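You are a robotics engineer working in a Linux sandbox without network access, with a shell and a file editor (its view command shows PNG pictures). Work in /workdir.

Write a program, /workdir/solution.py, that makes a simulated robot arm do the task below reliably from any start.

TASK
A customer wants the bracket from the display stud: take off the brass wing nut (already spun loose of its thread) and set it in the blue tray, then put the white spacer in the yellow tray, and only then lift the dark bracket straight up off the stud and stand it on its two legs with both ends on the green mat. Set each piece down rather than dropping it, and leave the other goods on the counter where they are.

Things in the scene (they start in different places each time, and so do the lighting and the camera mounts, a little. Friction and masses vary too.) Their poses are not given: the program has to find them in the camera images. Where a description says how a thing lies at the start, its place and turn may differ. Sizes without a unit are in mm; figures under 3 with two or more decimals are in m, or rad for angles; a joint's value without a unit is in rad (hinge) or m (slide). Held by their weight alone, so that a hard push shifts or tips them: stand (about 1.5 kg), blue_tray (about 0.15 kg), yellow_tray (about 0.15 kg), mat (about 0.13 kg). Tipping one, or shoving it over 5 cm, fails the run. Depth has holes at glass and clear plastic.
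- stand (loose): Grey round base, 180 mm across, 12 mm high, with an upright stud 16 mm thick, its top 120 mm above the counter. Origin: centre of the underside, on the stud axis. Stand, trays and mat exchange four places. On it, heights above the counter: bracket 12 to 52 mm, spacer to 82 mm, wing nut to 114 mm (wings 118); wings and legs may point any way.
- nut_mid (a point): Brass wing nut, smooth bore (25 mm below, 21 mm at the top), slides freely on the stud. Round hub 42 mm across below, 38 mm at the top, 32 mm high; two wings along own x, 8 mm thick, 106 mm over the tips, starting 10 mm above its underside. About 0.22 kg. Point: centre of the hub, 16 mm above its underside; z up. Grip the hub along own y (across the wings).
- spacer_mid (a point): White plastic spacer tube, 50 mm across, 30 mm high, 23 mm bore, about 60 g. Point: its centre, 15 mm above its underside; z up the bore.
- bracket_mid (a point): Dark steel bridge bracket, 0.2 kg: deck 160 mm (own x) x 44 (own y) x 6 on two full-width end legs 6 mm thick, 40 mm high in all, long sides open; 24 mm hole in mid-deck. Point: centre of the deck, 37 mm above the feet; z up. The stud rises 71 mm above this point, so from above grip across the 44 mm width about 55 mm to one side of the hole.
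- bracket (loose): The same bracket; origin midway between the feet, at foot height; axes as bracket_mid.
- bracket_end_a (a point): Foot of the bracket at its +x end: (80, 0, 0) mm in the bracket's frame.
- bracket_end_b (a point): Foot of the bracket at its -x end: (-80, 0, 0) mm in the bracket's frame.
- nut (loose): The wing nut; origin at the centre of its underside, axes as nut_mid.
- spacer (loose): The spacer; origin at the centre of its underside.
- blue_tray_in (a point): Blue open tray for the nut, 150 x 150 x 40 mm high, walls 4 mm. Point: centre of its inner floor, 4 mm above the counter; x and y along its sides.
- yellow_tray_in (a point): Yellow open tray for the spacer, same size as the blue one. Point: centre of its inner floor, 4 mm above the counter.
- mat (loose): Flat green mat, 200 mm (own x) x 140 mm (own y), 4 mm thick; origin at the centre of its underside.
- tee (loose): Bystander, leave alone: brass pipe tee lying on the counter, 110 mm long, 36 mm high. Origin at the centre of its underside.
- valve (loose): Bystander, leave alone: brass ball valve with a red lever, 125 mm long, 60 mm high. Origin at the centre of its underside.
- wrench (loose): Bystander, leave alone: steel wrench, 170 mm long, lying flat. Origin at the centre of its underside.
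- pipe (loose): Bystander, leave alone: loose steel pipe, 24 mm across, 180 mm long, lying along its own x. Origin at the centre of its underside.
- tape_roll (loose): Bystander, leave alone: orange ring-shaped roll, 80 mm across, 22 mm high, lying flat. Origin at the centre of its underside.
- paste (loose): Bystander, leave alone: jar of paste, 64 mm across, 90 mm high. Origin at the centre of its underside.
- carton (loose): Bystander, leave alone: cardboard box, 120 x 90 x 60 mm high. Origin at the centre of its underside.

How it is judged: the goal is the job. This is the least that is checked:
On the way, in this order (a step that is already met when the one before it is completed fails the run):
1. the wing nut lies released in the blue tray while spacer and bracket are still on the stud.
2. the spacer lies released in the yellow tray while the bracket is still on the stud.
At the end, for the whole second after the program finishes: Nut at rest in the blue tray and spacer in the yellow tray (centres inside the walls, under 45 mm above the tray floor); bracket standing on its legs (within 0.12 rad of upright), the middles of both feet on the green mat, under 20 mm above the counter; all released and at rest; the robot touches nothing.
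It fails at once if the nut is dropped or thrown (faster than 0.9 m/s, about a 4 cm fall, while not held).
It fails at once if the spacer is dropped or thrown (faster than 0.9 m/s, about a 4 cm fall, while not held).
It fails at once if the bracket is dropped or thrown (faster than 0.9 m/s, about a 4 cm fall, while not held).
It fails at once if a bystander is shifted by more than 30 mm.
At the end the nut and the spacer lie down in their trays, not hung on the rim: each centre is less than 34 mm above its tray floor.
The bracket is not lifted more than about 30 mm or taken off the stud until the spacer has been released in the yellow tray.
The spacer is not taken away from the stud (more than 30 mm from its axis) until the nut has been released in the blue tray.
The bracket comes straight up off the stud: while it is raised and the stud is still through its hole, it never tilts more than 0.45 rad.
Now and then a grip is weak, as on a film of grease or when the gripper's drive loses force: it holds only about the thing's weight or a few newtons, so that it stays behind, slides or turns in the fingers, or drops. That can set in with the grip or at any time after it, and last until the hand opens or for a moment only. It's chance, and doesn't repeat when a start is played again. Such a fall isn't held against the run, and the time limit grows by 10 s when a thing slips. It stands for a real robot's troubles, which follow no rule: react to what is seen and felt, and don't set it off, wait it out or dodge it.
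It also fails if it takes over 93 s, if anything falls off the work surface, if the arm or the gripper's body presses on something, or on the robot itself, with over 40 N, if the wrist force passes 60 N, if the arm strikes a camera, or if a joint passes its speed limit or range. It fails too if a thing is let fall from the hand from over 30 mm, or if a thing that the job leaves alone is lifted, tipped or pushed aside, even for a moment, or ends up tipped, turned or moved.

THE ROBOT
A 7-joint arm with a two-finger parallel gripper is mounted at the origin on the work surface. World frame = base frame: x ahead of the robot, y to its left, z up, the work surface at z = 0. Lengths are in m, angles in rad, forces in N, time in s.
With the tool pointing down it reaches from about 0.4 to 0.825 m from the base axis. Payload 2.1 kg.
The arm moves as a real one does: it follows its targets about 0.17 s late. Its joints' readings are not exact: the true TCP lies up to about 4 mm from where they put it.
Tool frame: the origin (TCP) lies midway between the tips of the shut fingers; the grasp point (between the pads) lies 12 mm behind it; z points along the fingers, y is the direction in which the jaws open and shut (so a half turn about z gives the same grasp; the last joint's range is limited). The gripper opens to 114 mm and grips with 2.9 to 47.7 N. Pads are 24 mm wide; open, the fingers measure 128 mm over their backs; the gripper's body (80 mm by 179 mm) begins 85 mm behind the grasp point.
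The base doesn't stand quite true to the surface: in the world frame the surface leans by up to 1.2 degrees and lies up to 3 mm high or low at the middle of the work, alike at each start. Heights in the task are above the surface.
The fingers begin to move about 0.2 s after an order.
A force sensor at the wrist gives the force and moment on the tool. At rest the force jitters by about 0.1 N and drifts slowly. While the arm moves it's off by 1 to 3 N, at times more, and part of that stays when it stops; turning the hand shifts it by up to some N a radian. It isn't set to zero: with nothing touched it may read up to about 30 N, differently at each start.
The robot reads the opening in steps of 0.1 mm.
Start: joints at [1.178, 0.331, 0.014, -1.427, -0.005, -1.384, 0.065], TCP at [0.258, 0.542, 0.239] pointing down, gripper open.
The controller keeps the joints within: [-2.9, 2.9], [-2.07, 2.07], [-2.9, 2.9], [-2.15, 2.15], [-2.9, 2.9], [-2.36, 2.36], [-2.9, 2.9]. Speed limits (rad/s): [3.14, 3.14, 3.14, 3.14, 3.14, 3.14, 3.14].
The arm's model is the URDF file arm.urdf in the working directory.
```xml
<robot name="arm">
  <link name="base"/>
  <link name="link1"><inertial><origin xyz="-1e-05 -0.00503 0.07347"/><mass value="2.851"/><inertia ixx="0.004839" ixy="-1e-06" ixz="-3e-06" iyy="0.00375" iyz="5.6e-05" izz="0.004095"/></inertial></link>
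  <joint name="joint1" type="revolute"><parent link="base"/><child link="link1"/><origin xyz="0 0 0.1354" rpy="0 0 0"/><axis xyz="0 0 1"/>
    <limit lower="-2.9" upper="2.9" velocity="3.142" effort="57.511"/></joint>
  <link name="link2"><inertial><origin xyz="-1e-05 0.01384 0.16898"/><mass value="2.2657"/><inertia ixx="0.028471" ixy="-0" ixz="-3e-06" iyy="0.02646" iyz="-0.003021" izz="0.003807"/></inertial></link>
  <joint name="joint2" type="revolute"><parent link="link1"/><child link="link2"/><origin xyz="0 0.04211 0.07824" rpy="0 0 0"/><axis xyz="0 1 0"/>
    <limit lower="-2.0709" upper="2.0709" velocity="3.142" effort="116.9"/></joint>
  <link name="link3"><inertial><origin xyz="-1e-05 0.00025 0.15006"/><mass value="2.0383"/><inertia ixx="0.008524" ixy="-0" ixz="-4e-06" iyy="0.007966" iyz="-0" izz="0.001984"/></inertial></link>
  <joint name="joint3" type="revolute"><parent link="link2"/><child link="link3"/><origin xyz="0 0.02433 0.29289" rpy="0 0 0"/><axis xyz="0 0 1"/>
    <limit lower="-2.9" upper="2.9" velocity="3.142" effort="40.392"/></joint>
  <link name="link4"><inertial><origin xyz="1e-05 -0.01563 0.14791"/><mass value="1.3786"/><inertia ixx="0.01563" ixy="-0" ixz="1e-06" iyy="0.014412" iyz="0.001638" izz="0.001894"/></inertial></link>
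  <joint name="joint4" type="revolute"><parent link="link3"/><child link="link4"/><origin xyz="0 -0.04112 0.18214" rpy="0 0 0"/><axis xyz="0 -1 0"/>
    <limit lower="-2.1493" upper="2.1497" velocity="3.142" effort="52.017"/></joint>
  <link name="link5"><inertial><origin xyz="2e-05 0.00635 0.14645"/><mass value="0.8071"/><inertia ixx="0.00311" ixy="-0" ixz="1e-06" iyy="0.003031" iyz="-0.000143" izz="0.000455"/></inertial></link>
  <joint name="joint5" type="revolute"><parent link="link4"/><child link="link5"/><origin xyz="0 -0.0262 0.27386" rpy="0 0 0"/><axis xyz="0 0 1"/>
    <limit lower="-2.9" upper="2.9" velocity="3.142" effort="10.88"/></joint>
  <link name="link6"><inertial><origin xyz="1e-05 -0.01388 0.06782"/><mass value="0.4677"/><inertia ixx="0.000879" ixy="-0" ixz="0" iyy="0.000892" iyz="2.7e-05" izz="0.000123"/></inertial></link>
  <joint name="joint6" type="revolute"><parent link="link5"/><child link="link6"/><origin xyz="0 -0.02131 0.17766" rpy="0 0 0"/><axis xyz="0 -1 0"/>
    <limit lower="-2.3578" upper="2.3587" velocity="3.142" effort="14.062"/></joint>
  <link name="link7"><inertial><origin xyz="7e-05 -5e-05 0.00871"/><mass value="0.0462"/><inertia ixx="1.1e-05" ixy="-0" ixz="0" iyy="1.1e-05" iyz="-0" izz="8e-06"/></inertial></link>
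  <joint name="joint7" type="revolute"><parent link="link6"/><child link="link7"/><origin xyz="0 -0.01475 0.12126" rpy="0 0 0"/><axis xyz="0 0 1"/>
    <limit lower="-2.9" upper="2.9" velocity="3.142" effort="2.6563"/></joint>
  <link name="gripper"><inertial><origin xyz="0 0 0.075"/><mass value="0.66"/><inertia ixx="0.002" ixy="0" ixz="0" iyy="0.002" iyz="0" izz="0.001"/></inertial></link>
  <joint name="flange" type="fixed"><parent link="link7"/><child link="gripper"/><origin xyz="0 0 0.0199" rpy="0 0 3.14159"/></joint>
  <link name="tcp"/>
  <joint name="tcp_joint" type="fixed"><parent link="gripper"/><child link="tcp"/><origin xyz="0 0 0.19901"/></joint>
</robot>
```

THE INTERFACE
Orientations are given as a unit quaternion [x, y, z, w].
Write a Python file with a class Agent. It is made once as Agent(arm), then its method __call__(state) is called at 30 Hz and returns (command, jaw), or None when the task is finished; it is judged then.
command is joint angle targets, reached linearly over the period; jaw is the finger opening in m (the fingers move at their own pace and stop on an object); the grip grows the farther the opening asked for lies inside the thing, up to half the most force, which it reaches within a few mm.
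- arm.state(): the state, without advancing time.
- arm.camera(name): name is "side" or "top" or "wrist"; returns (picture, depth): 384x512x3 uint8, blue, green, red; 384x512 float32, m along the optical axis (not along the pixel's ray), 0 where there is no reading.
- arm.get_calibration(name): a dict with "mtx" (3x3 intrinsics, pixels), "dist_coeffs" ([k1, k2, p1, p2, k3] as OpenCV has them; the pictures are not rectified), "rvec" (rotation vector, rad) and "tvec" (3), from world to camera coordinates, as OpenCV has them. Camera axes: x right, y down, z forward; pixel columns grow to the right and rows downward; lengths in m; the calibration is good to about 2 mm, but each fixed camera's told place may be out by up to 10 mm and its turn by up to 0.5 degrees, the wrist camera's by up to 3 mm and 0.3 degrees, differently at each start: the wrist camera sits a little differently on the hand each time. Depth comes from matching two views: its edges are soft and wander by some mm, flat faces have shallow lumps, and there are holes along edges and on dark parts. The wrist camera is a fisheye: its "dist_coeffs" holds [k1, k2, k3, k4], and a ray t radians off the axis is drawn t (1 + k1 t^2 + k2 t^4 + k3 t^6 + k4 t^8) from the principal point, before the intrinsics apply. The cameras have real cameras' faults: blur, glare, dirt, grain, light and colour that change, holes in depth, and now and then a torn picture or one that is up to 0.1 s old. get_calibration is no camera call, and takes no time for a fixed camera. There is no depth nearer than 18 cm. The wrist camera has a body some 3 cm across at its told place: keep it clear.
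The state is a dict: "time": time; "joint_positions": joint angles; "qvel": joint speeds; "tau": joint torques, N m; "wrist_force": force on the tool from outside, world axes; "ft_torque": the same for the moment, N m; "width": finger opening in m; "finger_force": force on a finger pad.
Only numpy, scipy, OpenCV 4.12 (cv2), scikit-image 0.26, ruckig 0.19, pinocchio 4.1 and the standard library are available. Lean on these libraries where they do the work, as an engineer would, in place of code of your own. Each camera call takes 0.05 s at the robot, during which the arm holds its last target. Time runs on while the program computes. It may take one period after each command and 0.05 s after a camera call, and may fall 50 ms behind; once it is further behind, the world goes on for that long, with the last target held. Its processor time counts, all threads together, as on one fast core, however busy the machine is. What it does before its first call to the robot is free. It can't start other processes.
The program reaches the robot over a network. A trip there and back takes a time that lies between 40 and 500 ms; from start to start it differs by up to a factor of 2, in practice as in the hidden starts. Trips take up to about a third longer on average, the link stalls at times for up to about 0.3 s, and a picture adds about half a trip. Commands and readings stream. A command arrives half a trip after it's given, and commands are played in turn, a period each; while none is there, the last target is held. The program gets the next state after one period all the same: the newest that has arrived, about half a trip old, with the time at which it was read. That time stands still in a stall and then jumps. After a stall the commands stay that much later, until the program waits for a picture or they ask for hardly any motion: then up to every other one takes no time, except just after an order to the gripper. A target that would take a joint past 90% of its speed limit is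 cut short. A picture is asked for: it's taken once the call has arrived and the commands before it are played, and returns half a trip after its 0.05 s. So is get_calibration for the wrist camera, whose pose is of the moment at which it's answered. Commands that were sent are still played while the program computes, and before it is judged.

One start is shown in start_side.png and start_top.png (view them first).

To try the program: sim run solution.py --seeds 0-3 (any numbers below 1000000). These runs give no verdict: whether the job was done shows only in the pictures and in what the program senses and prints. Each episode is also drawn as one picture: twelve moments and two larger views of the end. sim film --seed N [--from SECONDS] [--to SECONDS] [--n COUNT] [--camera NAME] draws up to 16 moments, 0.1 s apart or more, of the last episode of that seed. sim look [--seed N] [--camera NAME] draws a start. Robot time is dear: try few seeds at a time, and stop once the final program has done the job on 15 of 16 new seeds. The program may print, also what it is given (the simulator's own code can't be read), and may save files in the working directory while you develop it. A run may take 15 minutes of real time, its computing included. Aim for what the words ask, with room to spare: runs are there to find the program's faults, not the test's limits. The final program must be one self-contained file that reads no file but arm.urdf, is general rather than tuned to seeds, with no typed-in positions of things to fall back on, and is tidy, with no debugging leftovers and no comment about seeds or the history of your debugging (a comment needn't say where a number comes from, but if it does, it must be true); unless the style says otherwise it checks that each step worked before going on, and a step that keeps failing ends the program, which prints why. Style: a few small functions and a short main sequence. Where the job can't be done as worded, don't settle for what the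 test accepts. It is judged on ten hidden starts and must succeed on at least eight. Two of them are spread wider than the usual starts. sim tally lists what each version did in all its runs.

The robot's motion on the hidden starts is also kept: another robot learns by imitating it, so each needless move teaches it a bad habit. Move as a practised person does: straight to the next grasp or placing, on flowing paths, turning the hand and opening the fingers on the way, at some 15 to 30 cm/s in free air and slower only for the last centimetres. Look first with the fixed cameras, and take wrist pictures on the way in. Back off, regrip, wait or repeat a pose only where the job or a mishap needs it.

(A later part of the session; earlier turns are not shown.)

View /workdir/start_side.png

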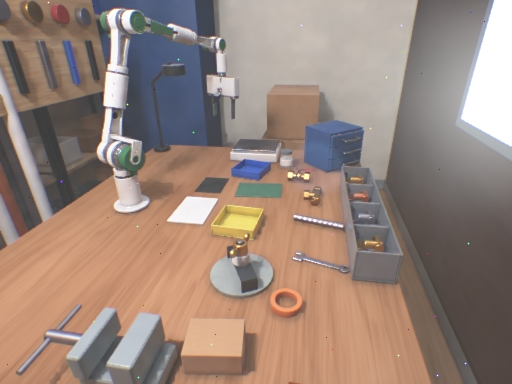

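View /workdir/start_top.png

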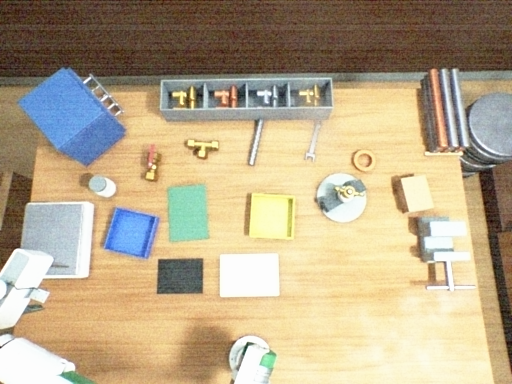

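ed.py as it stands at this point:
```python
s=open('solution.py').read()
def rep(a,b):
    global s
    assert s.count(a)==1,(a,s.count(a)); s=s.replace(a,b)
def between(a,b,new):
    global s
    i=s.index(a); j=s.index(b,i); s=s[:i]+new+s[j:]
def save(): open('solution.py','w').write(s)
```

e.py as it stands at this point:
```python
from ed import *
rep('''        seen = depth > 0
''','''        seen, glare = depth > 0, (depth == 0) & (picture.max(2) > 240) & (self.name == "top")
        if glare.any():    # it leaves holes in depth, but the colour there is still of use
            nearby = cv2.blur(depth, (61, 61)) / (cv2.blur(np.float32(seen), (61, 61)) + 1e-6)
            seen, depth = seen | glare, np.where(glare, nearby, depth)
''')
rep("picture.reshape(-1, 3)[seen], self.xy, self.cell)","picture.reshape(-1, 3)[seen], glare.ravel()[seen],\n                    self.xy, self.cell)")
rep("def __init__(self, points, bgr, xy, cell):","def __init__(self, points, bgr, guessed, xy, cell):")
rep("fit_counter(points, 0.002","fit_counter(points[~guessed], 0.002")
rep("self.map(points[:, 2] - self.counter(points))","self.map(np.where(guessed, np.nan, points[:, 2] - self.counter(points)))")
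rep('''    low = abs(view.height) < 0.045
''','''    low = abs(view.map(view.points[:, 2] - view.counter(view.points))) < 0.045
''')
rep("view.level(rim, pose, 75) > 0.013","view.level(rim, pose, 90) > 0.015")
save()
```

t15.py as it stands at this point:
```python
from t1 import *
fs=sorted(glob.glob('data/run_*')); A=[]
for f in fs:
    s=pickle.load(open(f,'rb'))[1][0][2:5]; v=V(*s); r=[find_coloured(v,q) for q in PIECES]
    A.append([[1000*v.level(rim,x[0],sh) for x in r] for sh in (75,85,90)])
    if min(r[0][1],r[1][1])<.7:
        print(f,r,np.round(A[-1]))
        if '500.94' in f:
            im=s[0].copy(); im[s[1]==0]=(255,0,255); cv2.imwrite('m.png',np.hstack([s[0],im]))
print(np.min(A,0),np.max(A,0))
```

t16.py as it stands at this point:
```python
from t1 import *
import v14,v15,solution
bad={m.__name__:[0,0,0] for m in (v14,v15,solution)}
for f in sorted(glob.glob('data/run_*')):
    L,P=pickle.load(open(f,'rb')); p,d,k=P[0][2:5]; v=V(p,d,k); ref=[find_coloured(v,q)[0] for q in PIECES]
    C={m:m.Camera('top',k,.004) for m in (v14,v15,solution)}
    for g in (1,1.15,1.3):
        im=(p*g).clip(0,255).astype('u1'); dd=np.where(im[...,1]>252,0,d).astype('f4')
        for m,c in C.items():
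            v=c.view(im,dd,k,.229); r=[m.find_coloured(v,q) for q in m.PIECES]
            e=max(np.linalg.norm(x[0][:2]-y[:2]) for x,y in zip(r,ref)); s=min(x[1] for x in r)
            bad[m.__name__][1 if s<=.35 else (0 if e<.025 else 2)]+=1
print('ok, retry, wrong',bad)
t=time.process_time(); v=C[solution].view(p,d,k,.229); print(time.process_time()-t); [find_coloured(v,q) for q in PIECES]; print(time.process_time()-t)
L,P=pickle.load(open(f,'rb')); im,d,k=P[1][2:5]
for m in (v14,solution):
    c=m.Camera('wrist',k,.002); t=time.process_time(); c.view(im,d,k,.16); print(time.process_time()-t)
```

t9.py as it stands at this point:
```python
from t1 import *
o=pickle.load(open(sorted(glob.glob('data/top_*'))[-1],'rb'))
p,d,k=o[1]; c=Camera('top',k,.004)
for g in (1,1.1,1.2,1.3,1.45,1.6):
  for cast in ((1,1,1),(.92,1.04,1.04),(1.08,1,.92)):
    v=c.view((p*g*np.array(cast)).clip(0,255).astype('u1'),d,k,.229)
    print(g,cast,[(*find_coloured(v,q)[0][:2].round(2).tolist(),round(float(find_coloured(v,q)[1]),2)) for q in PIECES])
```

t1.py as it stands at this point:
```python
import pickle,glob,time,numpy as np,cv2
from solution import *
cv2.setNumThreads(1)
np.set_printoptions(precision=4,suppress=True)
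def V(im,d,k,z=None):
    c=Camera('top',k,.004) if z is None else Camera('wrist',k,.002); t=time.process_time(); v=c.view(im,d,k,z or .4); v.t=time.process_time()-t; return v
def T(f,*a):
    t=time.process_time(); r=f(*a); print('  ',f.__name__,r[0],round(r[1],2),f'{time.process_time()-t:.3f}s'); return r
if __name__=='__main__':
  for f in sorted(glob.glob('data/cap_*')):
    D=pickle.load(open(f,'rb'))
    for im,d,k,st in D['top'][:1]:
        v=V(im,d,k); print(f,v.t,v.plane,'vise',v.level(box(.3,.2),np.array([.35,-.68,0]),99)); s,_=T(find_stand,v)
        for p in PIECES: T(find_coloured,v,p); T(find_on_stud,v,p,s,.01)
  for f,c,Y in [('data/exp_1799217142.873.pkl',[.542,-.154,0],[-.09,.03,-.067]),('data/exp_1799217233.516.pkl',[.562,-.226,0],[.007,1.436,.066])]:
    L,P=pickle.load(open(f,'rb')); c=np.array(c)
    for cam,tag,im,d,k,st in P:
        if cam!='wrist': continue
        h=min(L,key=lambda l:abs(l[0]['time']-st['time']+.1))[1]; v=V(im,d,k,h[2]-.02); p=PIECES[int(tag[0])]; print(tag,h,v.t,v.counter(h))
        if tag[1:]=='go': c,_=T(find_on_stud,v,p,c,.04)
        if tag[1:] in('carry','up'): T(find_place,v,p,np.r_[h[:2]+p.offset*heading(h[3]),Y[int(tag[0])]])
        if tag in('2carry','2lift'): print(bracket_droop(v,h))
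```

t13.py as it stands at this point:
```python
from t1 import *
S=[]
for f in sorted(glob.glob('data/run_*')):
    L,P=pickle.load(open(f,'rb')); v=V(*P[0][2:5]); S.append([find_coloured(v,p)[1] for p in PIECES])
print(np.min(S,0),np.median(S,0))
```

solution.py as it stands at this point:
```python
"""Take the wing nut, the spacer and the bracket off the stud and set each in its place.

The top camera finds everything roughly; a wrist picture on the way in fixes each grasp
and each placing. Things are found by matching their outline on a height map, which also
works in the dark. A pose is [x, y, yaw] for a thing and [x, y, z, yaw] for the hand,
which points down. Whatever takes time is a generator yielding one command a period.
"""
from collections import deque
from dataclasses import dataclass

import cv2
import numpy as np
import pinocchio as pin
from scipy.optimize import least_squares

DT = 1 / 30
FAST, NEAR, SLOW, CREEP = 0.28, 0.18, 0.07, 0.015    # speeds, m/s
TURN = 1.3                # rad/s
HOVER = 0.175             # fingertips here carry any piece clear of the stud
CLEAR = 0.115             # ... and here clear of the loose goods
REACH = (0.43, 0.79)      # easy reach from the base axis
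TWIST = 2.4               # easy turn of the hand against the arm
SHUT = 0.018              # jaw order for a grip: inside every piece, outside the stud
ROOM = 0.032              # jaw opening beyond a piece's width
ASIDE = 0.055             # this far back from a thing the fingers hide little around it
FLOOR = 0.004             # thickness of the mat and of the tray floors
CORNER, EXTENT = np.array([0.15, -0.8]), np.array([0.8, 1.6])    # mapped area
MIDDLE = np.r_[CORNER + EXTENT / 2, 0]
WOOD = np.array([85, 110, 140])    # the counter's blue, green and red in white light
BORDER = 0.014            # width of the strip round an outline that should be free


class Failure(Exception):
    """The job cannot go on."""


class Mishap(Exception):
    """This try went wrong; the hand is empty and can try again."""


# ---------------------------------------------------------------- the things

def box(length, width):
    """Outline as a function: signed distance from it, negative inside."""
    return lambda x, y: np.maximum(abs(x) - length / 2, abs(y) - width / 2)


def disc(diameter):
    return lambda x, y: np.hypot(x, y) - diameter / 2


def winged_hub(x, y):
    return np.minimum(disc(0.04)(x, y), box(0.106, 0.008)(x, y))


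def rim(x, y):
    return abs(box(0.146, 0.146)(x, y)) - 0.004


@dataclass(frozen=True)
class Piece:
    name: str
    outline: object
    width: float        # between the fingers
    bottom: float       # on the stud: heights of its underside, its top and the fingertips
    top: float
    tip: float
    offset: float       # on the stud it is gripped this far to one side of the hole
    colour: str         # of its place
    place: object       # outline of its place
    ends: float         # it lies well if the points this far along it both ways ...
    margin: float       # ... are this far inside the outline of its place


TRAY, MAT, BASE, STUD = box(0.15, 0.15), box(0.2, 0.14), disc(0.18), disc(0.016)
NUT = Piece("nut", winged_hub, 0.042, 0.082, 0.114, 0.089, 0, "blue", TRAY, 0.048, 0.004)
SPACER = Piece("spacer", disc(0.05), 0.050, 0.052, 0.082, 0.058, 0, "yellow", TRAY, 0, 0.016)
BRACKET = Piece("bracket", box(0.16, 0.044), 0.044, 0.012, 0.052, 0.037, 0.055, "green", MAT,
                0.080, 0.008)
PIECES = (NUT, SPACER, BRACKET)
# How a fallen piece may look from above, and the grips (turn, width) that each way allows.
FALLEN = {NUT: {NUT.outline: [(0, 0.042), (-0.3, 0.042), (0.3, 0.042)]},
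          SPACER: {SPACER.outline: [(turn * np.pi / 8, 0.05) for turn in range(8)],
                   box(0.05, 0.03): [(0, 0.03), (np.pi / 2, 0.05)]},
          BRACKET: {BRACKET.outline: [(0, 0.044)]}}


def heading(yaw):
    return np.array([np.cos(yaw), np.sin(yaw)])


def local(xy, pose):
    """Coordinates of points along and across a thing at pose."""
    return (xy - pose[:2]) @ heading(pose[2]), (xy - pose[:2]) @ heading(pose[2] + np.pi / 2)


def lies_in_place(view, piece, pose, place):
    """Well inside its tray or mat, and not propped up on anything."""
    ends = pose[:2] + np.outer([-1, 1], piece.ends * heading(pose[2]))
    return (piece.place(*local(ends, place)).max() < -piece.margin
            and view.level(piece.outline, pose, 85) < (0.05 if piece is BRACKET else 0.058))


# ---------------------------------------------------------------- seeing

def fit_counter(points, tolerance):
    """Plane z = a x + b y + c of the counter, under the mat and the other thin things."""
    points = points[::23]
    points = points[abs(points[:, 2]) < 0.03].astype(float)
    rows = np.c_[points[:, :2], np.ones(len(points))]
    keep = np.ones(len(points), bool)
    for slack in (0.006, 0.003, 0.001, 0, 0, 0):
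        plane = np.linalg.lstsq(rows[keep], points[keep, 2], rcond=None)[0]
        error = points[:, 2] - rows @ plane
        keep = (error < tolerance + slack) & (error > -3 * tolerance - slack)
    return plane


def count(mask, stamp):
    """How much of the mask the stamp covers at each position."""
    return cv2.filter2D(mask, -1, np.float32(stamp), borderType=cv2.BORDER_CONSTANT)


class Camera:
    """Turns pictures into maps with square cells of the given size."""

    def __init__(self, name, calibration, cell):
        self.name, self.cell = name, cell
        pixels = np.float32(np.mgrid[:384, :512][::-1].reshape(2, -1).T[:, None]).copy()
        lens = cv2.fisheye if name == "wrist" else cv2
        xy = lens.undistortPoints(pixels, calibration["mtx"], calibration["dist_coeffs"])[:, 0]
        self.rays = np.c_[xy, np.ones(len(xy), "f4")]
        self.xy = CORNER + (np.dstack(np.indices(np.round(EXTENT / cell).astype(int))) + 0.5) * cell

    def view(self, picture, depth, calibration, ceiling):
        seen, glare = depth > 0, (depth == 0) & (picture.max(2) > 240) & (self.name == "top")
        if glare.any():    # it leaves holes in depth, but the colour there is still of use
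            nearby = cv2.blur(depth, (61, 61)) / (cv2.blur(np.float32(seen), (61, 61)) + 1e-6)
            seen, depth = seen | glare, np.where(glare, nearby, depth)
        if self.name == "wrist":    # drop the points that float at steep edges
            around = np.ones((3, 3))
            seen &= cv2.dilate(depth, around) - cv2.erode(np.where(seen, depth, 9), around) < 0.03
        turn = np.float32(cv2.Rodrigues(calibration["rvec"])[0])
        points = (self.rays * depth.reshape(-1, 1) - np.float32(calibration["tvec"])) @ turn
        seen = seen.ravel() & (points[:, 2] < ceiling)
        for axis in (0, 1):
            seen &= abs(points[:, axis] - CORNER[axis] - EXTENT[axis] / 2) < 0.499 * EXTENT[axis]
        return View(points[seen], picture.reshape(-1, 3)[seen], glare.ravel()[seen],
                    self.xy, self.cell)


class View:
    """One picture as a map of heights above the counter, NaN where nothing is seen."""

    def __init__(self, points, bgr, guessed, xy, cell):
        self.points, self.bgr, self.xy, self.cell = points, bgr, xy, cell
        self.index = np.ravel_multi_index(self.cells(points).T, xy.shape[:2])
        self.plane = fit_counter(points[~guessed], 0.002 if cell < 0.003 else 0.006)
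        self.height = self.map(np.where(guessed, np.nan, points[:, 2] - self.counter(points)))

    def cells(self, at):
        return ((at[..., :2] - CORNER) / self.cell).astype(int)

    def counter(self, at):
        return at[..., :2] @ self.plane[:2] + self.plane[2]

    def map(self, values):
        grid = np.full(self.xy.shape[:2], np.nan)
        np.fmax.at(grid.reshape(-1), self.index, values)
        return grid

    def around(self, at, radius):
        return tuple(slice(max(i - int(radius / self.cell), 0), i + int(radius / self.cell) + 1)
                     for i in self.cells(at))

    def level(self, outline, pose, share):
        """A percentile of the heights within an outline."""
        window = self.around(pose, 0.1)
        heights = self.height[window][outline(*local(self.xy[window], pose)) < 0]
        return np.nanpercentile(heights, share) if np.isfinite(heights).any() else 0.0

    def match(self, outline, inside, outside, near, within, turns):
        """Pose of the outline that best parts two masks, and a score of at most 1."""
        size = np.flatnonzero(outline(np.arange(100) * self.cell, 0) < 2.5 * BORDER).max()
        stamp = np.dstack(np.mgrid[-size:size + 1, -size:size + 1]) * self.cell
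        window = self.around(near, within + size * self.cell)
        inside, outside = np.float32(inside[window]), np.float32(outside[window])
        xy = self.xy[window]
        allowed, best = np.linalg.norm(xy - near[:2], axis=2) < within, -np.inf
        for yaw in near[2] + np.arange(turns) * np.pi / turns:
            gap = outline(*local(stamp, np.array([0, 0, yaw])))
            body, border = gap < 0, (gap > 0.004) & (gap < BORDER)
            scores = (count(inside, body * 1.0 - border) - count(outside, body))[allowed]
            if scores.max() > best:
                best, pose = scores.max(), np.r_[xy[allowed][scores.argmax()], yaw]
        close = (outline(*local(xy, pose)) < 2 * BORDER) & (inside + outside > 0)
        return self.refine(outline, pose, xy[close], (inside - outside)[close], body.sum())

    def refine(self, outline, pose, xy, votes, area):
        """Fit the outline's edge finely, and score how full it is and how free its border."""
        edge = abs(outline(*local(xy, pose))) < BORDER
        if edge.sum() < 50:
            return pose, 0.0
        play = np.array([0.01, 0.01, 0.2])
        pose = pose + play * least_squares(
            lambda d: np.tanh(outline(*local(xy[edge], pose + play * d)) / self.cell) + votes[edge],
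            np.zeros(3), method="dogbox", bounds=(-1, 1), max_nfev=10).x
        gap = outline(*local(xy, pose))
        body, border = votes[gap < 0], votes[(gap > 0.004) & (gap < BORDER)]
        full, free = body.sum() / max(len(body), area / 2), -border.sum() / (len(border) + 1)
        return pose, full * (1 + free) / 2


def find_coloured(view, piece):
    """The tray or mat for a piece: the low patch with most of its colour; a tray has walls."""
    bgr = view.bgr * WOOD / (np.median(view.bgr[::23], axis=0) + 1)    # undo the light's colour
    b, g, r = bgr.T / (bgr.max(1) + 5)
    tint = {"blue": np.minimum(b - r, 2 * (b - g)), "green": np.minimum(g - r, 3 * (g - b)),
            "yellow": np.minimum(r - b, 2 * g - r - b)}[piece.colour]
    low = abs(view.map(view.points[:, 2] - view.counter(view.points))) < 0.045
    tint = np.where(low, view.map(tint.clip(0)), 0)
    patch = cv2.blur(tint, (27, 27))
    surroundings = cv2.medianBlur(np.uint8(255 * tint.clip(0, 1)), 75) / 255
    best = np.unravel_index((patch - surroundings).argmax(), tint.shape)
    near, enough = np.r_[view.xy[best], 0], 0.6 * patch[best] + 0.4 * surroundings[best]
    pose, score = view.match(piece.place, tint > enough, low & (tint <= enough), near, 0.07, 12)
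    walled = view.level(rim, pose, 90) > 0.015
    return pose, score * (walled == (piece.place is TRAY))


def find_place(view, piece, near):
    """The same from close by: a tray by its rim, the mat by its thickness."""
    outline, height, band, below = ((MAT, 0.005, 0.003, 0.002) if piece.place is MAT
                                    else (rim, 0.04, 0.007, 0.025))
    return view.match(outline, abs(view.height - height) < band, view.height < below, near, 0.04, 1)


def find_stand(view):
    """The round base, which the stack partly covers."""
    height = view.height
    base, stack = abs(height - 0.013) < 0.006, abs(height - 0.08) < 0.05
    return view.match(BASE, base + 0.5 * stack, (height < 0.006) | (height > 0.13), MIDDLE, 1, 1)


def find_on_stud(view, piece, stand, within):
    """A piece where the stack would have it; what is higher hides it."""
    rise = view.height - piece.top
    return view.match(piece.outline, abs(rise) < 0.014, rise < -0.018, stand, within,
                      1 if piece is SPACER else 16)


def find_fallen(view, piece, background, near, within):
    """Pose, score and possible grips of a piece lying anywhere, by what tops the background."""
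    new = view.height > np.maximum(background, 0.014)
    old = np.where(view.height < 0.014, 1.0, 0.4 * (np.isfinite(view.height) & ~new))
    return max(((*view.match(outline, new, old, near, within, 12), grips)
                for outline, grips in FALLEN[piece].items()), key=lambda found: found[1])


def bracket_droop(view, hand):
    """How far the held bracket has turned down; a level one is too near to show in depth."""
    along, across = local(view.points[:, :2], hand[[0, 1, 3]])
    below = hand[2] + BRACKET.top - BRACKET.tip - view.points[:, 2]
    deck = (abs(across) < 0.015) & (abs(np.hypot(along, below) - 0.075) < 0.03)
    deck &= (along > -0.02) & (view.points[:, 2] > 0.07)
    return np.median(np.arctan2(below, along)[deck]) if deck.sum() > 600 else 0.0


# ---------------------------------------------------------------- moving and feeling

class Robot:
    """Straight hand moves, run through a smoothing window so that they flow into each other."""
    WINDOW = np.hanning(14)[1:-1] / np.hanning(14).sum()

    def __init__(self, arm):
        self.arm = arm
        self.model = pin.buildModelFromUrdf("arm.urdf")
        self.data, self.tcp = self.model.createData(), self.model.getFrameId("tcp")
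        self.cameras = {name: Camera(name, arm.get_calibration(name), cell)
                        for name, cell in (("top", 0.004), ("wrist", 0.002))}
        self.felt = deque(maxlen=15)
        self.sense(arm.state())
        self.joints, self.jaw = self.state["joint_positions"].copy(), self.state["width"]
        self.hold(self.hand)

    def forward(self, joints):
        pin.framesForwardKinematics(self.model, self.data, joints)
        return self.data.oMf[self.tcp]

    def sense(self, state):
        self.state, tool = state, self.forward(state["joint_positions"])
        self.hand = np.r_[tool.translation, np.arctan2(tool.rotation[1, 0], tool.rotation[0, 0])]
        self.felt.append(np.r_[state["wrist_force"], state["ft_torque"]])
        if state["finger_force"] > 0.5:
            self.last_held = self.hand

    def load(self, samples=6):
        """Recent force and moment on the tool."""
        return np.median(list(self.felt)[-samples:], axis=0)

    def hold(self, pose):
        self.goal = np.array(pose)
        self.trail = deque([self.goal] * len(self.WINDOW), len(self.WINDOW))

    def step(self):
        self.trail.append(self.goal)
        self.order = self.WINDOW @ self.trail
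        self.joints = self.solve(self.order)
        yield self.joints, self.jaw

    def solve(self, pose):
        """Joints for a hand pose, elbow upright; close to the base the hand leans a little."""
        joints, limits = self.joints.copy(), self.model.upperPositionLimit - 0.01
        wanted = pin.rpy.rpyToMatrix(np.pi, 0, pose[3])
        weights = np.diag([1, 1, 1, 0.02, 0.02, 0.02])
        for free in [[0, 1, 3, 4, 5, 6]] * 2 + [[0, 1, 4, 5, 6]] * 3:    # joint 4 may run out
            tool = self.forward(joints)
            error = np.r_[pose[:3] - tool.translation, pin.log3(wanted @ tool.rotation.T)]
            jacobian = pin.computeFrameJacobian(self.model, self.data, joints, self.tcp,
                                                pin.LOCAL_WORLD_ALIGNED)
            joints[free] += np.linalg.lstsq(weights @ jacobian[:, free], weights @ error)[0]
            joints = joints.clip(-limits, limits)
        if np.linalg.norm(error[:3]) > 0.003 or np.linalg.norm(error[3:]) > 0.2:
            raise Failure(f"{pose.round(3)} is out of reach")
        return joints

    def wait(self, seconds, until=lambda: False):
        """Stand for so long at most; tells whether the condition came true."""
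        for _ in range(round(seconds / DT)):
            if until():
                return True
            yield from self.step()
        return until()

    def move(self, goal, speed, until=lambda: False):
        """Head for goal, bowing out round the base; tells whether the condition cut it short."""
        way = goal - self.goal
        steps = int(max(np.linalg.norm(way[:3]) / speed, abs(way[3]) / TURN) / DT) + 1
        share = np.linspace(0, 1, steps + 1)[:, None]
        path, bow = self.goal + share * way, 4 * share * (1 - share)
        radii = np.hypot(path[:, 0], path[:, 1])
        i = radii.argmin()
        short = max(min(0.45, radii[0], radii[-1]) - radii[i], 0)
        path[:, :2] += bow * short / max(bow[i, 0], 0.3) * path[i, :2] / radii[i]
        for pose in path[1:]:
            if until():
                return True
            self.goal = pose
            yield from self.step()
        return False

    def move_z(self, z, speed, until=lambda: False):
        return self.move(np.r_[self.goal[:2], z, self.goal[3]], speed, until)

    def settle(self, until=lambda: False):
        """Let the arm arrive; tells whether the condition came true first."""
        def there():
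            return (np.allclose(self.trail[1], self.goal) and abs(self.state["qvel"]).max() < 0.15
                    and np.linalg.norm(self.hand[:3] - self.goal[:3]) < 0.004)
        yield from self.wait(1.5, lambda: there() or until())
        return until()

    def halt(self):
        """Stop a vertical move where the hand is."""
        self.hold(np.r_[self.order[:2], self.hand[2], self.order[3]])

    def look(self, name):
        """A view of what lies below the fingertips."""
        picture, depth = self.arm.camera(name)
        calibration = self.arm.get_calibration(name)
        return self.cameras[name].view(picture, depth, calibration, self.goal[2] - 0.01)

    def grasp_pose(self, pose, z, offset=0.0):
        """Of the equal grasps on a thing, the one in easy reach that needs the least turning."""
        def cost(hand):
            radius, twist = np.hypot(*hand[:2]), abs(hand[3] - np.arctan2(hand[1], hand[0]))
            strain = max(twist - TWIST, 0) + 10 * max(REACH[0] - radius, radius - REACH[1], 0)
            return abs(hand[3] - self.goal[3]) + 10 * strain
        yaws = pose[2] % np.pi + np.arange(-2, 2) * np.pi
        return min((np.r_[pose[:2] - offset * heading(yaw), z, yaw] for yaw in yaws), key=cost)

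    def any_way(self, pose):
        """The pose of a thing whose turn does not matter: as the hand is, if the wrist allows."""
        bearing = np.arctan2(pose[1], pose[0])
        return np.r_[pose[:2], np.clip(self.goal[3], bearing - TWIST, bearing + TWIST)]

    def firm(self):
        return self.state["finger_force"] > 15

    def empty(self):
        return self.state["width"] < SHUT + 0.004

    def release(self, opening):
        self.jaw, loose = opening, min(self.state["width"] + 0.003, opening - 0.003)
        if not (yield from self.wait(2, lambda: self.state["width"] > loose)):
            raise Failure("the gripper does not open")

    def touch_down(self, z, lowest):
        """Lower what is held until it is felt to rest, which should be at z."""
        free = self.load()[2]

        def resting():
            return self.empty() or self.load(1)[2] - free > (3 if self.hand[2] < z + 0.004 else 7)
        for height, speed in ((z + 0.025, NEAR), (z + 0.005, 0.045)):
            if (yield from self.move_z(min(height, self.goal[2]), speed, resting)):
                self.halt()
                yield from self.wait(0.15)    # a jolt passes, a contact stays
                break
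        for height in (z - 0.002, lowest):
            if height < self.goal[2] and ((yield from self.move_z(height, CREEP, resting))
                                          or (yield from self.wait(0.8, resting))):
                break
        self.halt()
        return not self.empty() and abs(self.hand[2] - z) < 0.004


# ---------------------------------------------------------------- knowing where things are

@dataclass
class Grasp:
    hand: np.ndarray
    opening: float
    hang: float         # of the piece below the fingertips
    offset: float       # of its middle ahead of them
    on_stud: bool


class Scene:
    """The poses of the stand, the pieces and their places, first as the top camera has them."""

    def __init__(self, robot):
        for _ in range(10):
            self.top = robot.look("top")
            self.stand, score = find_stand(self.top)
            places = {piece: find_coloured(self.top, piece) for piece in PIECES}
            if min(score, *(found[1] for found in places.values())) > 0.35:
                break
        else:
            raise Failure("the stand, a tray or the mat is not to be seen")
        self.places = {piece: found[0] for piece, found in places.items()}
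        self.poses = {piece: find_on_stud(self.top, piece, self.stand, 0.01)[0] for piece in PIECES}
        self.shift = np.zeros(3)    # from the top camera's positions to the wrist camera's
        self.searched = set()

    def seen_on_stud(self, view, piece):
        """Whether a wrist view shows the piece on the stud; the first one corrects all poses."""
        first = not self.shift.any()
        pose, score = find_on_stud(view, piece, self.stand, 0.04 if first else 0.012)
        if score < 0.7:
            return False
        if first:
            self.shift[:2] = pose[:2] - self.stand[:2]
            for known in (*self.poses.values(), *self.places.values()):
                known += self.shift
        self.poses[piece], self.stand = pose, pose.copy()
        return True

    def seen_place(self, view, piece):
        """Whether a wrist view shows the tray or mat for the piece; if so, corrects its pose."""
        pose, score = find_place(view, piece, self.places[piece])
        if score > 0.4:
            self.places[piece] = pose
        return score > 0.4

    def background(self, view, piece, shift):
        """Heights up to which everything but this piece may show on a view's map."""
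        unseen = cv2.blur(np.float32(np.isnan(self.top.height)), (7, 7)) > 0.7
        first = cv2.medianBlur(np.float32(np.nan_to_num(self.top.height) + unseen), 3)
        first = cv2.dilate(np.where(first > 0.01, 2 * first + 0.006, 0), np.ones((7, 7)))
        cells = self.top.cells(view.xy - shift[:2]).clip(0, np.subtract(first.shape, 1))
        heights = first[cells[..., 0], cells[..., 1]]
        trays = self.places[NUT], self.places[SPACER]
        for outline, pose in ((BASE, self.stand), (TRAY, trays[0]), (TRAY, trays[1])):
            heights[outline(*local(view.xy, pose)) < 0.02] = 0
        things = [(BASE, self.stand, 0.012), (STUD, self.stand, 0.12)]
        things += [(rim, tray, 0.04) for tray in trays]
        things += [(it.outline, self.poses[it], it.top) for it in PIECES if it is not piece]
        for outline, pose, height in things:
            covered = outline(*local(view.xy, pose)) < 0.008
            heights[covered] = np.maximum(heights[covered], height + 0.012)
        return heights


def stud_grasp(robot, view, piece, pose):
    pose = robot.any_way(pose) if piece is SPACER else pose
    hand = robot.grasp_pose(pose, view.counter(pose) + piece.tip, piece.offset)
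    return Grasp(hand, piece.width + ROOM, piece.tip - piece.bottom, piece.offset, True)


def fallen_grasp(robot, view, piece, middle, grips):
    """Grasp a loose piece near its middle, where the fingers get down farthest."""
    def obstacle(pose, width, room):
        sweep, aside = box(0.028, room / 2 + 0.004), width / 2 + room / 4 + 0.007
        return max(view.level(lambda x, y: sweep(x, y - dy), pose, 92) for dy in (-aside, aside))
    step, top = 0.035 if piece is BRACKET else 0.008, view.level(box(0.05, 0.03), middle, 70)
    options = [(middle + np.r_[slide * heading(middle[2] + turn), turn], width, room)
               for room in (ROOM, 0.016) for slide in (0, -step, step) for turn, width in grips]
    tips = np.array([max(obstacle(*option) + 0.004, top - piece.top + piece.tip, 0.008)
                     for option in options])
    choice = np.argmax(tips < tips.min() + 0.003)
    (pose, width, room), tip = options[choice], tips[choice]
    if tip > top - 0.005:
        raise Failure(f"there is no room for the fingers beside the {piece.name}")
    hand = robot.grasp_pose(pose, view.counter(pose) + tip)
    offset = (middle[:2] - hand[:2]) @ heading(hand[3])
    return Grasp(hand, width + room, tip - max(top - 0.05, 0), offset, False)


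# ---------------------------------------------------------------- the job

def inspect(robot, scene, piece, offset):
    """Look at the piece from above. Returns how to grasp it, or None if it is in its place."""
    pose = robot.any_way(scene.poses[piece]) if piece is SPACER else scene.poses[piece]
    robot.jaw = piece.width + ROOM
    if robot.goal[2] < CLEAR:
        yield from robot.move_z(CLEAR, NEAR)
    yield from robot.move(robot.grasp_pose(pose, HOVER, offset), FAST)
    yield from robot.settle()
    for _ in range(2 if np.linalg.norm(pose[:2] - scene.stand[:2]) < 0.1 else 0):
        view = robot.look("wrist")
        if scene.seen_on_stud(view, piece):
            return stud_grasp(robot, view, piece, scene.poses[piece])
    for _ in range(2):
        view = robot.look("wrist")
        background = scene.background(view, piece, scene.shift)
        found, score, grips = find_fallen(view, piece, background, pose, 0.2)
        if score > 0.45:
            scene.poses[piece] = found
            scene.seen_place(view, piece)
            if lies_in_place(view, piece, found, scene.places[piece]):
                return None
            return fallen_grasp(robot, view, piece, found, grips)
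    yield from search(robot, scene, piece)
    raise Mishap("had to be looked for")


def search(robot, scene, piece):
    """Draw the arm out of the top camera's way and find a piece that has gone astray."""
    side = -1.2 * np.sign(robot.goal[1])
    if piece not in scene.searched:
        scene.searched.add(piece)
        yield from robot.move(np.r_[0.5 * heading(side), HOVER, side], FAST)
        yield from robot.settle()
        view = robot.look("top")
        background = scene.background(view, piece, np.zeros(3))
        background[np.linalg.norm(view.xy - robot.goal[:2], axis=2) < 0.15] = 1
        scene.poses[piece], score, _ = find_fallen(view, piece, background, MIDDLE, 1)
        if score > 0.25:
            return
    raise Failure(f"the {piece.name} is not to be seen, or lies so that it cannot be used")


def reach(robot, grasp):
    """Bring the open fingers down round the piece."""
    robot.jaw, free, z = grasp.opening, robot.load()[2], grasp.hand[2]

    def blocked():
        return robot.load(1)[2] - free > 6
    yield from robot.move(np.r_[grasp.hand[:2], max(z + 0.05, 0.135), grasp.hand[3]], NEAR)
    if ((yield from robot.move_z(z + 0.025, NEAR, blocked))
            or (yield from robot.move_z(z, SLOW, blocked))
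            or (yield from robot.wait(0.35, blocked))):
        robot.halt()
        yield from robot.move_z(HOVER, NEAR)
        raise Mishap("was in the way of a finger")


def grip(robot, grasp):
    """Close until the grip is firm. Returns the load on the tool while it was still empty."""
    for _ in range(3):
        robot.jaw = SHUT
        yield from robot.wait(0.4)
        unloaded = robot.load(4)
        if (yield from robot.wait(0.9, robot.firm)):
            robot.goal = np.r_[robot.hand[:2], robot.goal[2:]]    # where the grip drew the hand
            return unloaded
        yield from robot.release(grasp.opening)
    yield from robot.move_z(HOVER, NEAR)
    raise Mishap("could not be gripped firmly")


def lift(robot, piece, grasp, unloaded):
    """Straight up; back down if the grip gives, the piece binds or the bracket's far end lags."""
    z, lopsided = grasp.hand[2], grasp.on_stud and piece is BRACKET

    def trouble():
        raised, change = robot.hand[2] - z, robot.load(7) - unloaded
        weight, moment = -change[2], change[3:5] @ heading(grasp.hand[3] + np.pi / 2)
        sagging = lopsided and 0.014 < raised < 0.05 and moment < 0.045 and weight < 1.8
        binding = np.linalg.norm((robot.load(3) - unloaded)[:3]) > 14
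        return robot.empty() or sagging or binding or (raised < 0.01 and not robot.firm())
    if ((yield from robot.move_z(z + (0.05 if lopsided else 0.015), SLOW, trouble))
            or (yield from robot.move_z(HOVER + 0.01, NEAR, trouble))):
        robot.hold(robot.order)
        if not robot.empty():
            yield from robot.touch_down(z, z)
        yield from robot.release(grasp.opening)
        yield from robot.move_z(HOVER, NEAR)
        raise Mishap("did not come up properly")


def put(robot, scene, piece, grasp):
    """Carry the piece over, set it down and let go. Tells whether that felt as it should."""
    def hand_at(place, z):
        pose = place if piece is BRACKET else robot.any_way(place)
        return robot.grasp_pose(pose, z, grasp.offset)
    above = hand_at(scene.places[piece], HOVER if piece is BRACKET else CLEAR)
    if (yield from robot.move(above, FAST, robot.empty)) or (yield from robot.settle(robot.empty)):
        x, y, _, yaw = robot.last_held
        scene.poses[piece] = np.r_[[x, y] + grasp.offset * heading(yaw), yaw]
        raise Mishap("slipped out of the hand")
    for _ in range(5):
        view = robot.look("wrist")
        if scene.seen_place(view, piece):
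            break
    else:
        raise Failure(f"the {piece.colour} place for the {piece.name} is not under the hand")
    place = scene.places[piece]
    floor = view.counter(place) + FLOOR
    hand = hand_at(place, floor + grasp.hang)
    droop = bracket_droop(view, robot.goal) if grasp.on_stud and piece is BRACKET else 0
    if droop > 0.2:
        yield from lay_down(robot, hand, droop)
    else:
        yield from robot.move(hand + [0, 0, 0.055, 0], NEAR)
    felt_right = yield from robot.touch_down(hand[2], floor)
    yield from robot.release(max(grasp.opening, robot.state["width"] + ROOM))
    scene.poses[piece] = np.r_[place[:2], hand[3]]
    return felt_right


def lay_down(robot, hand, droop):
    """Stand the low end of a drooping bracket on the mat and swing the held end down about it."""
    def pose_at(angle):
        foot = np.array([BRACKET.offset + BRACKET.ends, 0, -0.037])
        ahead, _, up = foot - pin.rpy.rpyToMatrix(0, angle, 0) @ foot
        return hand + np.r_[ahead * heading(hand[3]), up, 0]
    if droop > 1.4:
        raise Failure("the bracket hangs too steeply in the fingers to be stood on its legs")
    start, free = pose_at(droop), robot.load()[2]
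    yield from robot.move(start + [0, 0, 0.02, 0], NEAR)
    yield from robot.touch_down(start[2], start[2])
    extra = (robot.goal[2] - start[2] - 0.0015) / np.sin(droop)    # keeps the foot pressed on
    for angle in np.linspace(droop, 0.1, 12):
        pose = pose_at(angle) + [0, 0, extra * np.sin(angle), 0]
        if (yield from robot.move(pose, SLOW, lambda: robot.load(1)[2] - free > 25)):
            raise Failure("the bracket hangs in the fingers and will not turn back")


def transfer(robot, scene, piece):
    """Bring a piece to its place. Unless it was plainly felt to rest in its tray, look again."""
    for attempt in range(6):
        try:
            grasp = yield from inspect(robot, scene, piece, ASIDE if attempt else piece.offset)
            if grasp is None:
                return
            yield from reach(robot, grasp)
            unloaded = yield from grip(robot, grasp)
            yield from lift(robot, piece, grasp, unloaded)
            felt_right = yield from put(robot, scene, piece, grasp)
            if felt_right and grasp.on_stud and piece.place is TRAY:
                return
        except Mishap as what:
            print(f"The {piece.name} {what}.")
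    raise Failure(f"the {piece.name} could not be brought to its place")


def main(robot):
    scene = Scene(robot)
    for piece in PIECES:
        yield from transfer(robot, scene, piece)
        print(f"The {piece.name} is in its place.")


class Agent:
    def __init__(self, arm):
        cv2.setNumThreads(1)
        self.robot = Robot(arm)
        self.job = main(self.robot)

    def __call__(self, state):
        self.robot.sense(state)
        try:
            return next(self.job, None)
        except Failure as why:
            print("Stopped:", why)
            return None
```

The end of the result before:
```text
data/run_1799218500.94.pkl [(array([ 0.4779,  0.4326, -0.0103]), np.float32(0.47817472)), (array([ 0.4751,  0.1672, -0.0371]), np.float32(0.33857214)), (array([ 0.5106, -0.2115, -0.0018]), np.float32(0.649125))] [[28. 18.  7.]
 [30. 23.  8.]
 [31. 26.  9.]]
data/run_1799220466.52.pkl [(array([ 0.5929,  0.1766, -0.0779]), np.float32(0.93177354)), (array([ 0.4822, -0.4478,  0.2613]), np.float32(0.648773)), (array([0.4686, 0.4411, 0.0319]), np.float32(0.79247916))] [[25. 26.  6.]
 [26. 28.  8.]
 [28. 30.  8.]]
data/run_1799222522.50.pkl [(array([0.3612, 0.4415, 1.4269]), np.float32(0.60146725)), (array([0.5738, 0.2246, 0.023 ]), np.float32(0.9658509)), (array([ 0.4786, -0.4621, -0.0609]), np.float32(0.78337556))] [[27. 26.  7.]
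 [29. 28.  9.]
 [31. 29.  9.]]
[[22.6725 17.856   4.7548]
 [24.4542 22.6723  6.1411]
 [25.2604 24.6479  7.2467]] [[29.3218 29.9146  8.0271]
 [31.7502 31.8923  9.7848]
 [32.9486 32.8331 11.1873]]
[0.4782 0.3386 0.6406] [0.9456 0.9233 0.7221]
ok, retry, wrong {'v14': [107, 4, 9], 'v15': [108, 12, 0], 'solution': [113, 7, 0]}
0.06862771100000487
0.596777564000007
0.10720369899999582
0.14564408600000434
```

```bash
cd /workdir && cat > e.py <<'E'
from ed import *
between('        seen, glare = depth > 0,','        turn = np.float32(cv2.Rod','''        seen, glare = depth > 0, np.zeros(depth.shape, bool)
        if self.name == "wrist":    # drop the points that float at steep edges
            around = np.ones((3, 3))
            seen &= cv2.dilate(depth, around) - cv2.erode(np.where(seen, depth, 9), around) < 0.03
        else:    # glare leaves holes in depth, but the colour there is still of use
            glare = ~seen & (picture[..., 1] > 230)
            nearby = cv2.blur(depth, (61, 61)) / (cv2.blur(np.float32(seen), (61, 61)) + 1e-6)
            seen, depth = seen | glare, np.where(glare, nearby, depth)
''')
rep('''    low = abs(view.map(view.points[:, 2] - view.counter(view.points))) < 0.045
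    tint = np.where(low, view.map(tint.clip(0)), 0)
''','''    tint = np.where(view.map(view.rise) < 0.045, view.map(tint.clip(0)), 0)
''')
rep("self.height = self.map(np.where(guessed, np.nan, points[:, 2] - self.counter(points)))","self.rise = points[:, 2] - self.counter(points)\n        self.height = self.map(np.where(guessed, np.nan, self.rise))")
rep("    pose, score = view.match(piece.place, tint > enough, low & (tint <= enough), near, 0.07, 12)","    plain = (abs(view.height) < 0.045) & (tint <= enough)\n    pose, score = view.match(piece.place, tint > enough, plain, near, 0.07, 12)")
rep("for found in places.values())) > 0.35","for found in places.values())) > 0.3")
save()
E
python e.py; python t15.py; python t16.py; python t9.py | head -12; awk 'length>100' solution.py
```

```text
data/run_1799218500.94.pkl [(array([ 0.4778,  0.4326, -0.0094]), np.float32(0.48135564)), (array([ 0.4749,  0.1669, -0.0363]), np.float32(0.55308497)), (array([ 0.5106, -0.2115, -0.0018]), np.float32(0.6493397))] [[28. 18.  7.]
 [30. 23.  8.]
 [31. 26.  9.]]
data/run_1799220466.52.pkl [(array([ 0.5929,  0.1766, -0.0779]), np.float32(0.93177354)), (array([ 0.4821, -0.4477,  0.2615]), np.float32(0.6558642)), (array([0.4686, 0.4411, 0.0319]), np.float32(0.79247916))] [[25. 26.  6.]
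 [26. 28.  8.]
 [28. 30.  8.]]
data/run_1799222522.50.pkl [(array([0.3612, 0.4415, 1.4269]), np.float32(0.6069828)), (array([0.5738, 0.2246, 0.023 ]), np.float32(0.9658509)), (array([ 0.4786, -0.4621, -0.0609]), np.float32(0.78337556))] [[27. 26.  7.]
 [29. 28.  9.]
 [31. 29.  9.]]
[[22.6725 17.856   4.7548]
 [24.4542 22.6723  6.1723]
 [25.2604 24.6479  7.2467]] [[29.3242 29.9146  8.1353]
 [31.7655 31.8923  9.7837]
 [32.9578 32.8331 11.1873]]
ok, retry, wrong {'v14': [107, 4, 9], 'v15': [108, 12, 0], 'solution': [117, 3, 0]}
0.06438620899999137
0.5668815629999813
0.08943469799999093
0.11067343799999207
1 (1, 1, 1) [(0.53, -0.24, 0.89), (0.64, 0.1, 0.88), (0.37, 0.45, 0.67)]
1 (0.92, 1.04, 1.04) [(0.53, -0.24, 0.9), (0.64, 0.1, 0.9), (0.37, 0.45, 0.68)]
1 (1.08, 1, 0.92) [(0.53, -0.24, 0.89), (0.64, 0.1, 0.88), (0.37, 0.45, 0.67)]
1.1 (1, 1, 1) [(0.53, -0.24, 0.9), (0.64, 0.1, 0.86), (0.37, 0.45, 0.67)]
1.1 (0.92, 1.04, 1.04) [(0.53, -0.24, 0.9), (0.64, 0.1, 0.79), (0.37, 0.45, 0.67)]
1.1 (1.08, 1, 0.92) [(0.53, -0.24, 0.91), (0.64, 0.1, 0.91), (0.37, 0.45, 0.68)]
1.2 (1, 1, 1) [(0.53, -0.24, 0.91), (0.64, 0.1, 0.73), (0.37, 0.45, 0.68)]
1.2 (0.92, 1.04, 1.04) [(0.53, -0.24, 0.89), (0.64, 0.1, 0.65), (0.37, 0.45, 0.68)]
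1.2 (1.08, 1, 0.92) [(0.53, -0.23, 0.92), (0.64, 0.1, 0.79), (0.37, 0.45, 0.68)]
1.3 (1, 1, 1) [(0.53, -0.23, 0.92), (0.71, -0.12, 0.0), (0.37, 0.45, 0.67)]
1.3 (0.92, 1.04, 1.04) [(0.53, -0.24, 0.91), (0.71, -0.12, 0.0), (0.37, 0.45, 0.67)]
1.3 (1.08, 1, 0.92) [(0.53, -0.23, 0.94), (0.64, 0.1, 0.71), (0.37, 0.45, 0.68)]
```

```bash
cd /workdir && cat > e.py <<'E'
from ed import *
between('    def seen_place(','    def background(','''    def check_place(self, view, piece):
        """Correct the pose of a piece's tray or mat; False if the view shows it is not there."""
        pose, score = find_place(view, piece, self.places[piece])
        if score > 0.45:
            self.places[piece] = pose
        return score >= 0

''')
rep("            scene.seen_place(view, piece)\n","            scene.check_place(view, piece)\n")
rep("        if scene.seen_place(view, piece):","        if scene.check_place(view, piece):")
rep("""    for _ in range(5):
        view = robot""","""    for _ in range(3):
        view = robot""")
save()
E
python e.py; cat > t17.py <<'E'
from t1 import *
import v14
R,W=[],[]
for f in sorted(glob.glob('data/run_*'))[10::3]:
    L,P=pickle.load(open(f,'rb')); v=V(*P[0][2:5]); pl={p:find_coloured(v,p)[0] for p in PIECES}
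    for cam,tag,im,d,k,st in P:
        if cam=='wrist' and tag=='put':
            h=min(L,key=lambda l:abs(l[0]['time']-st['time']+.1)); p={q.name[0]:q for q in PIECES}[h[3][0]]; w=V(im,d,k,h[1][2]-.01)
            R.append(find_place(w,p,pl[p])[1])
            if p is BRACKET: W.append(find_place(w,NUT,pl[p])[1])
print(np.round(R,2),np.round(W,2))
for F,PP in ((v14.find_coloured,v14.PIECES),(find_coloured,PIECES))*2:
    t=time.process_time(); [F(v,q) for q in PP]; print(time.process_time()-t)
E
python t17.py; awk 'length>100' solution.py; sim run solution.py --seeds 213
```

```text
[0.61 0.65 0.61 0.62 0.69 0.6  0.64 0.69 0.59 0.64 0.7  0.66 0.63 0.76
 0.68 0.71 0.76 0.76 0.7  0.96 0.6  0.65 0.63 0.64 0.68 0.97 0.63 0.62
 0.95] [-0.78 -0.76 -0.86 -0.9  -0.9  -1.   -0.74 -1.   -1.  ]
0.2764508339999985
0.16881147500000182
0.15016199600000135
0.1677252849999995
seed 213: ran (35.2 s, 0.54 s of it while the program computed)
  peaks (forces smoothed over 0.04 s; joint_speed as a share of its limit): {'wrist_N': 8.18, 'joint_speed': 0.27}
  printed:
    The nut is in its place.
    The spacer is in its place.
    The bracket is in its place.
seed 213 drawn, picture: /workdir/pics/film_64_213.png
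1 run
```

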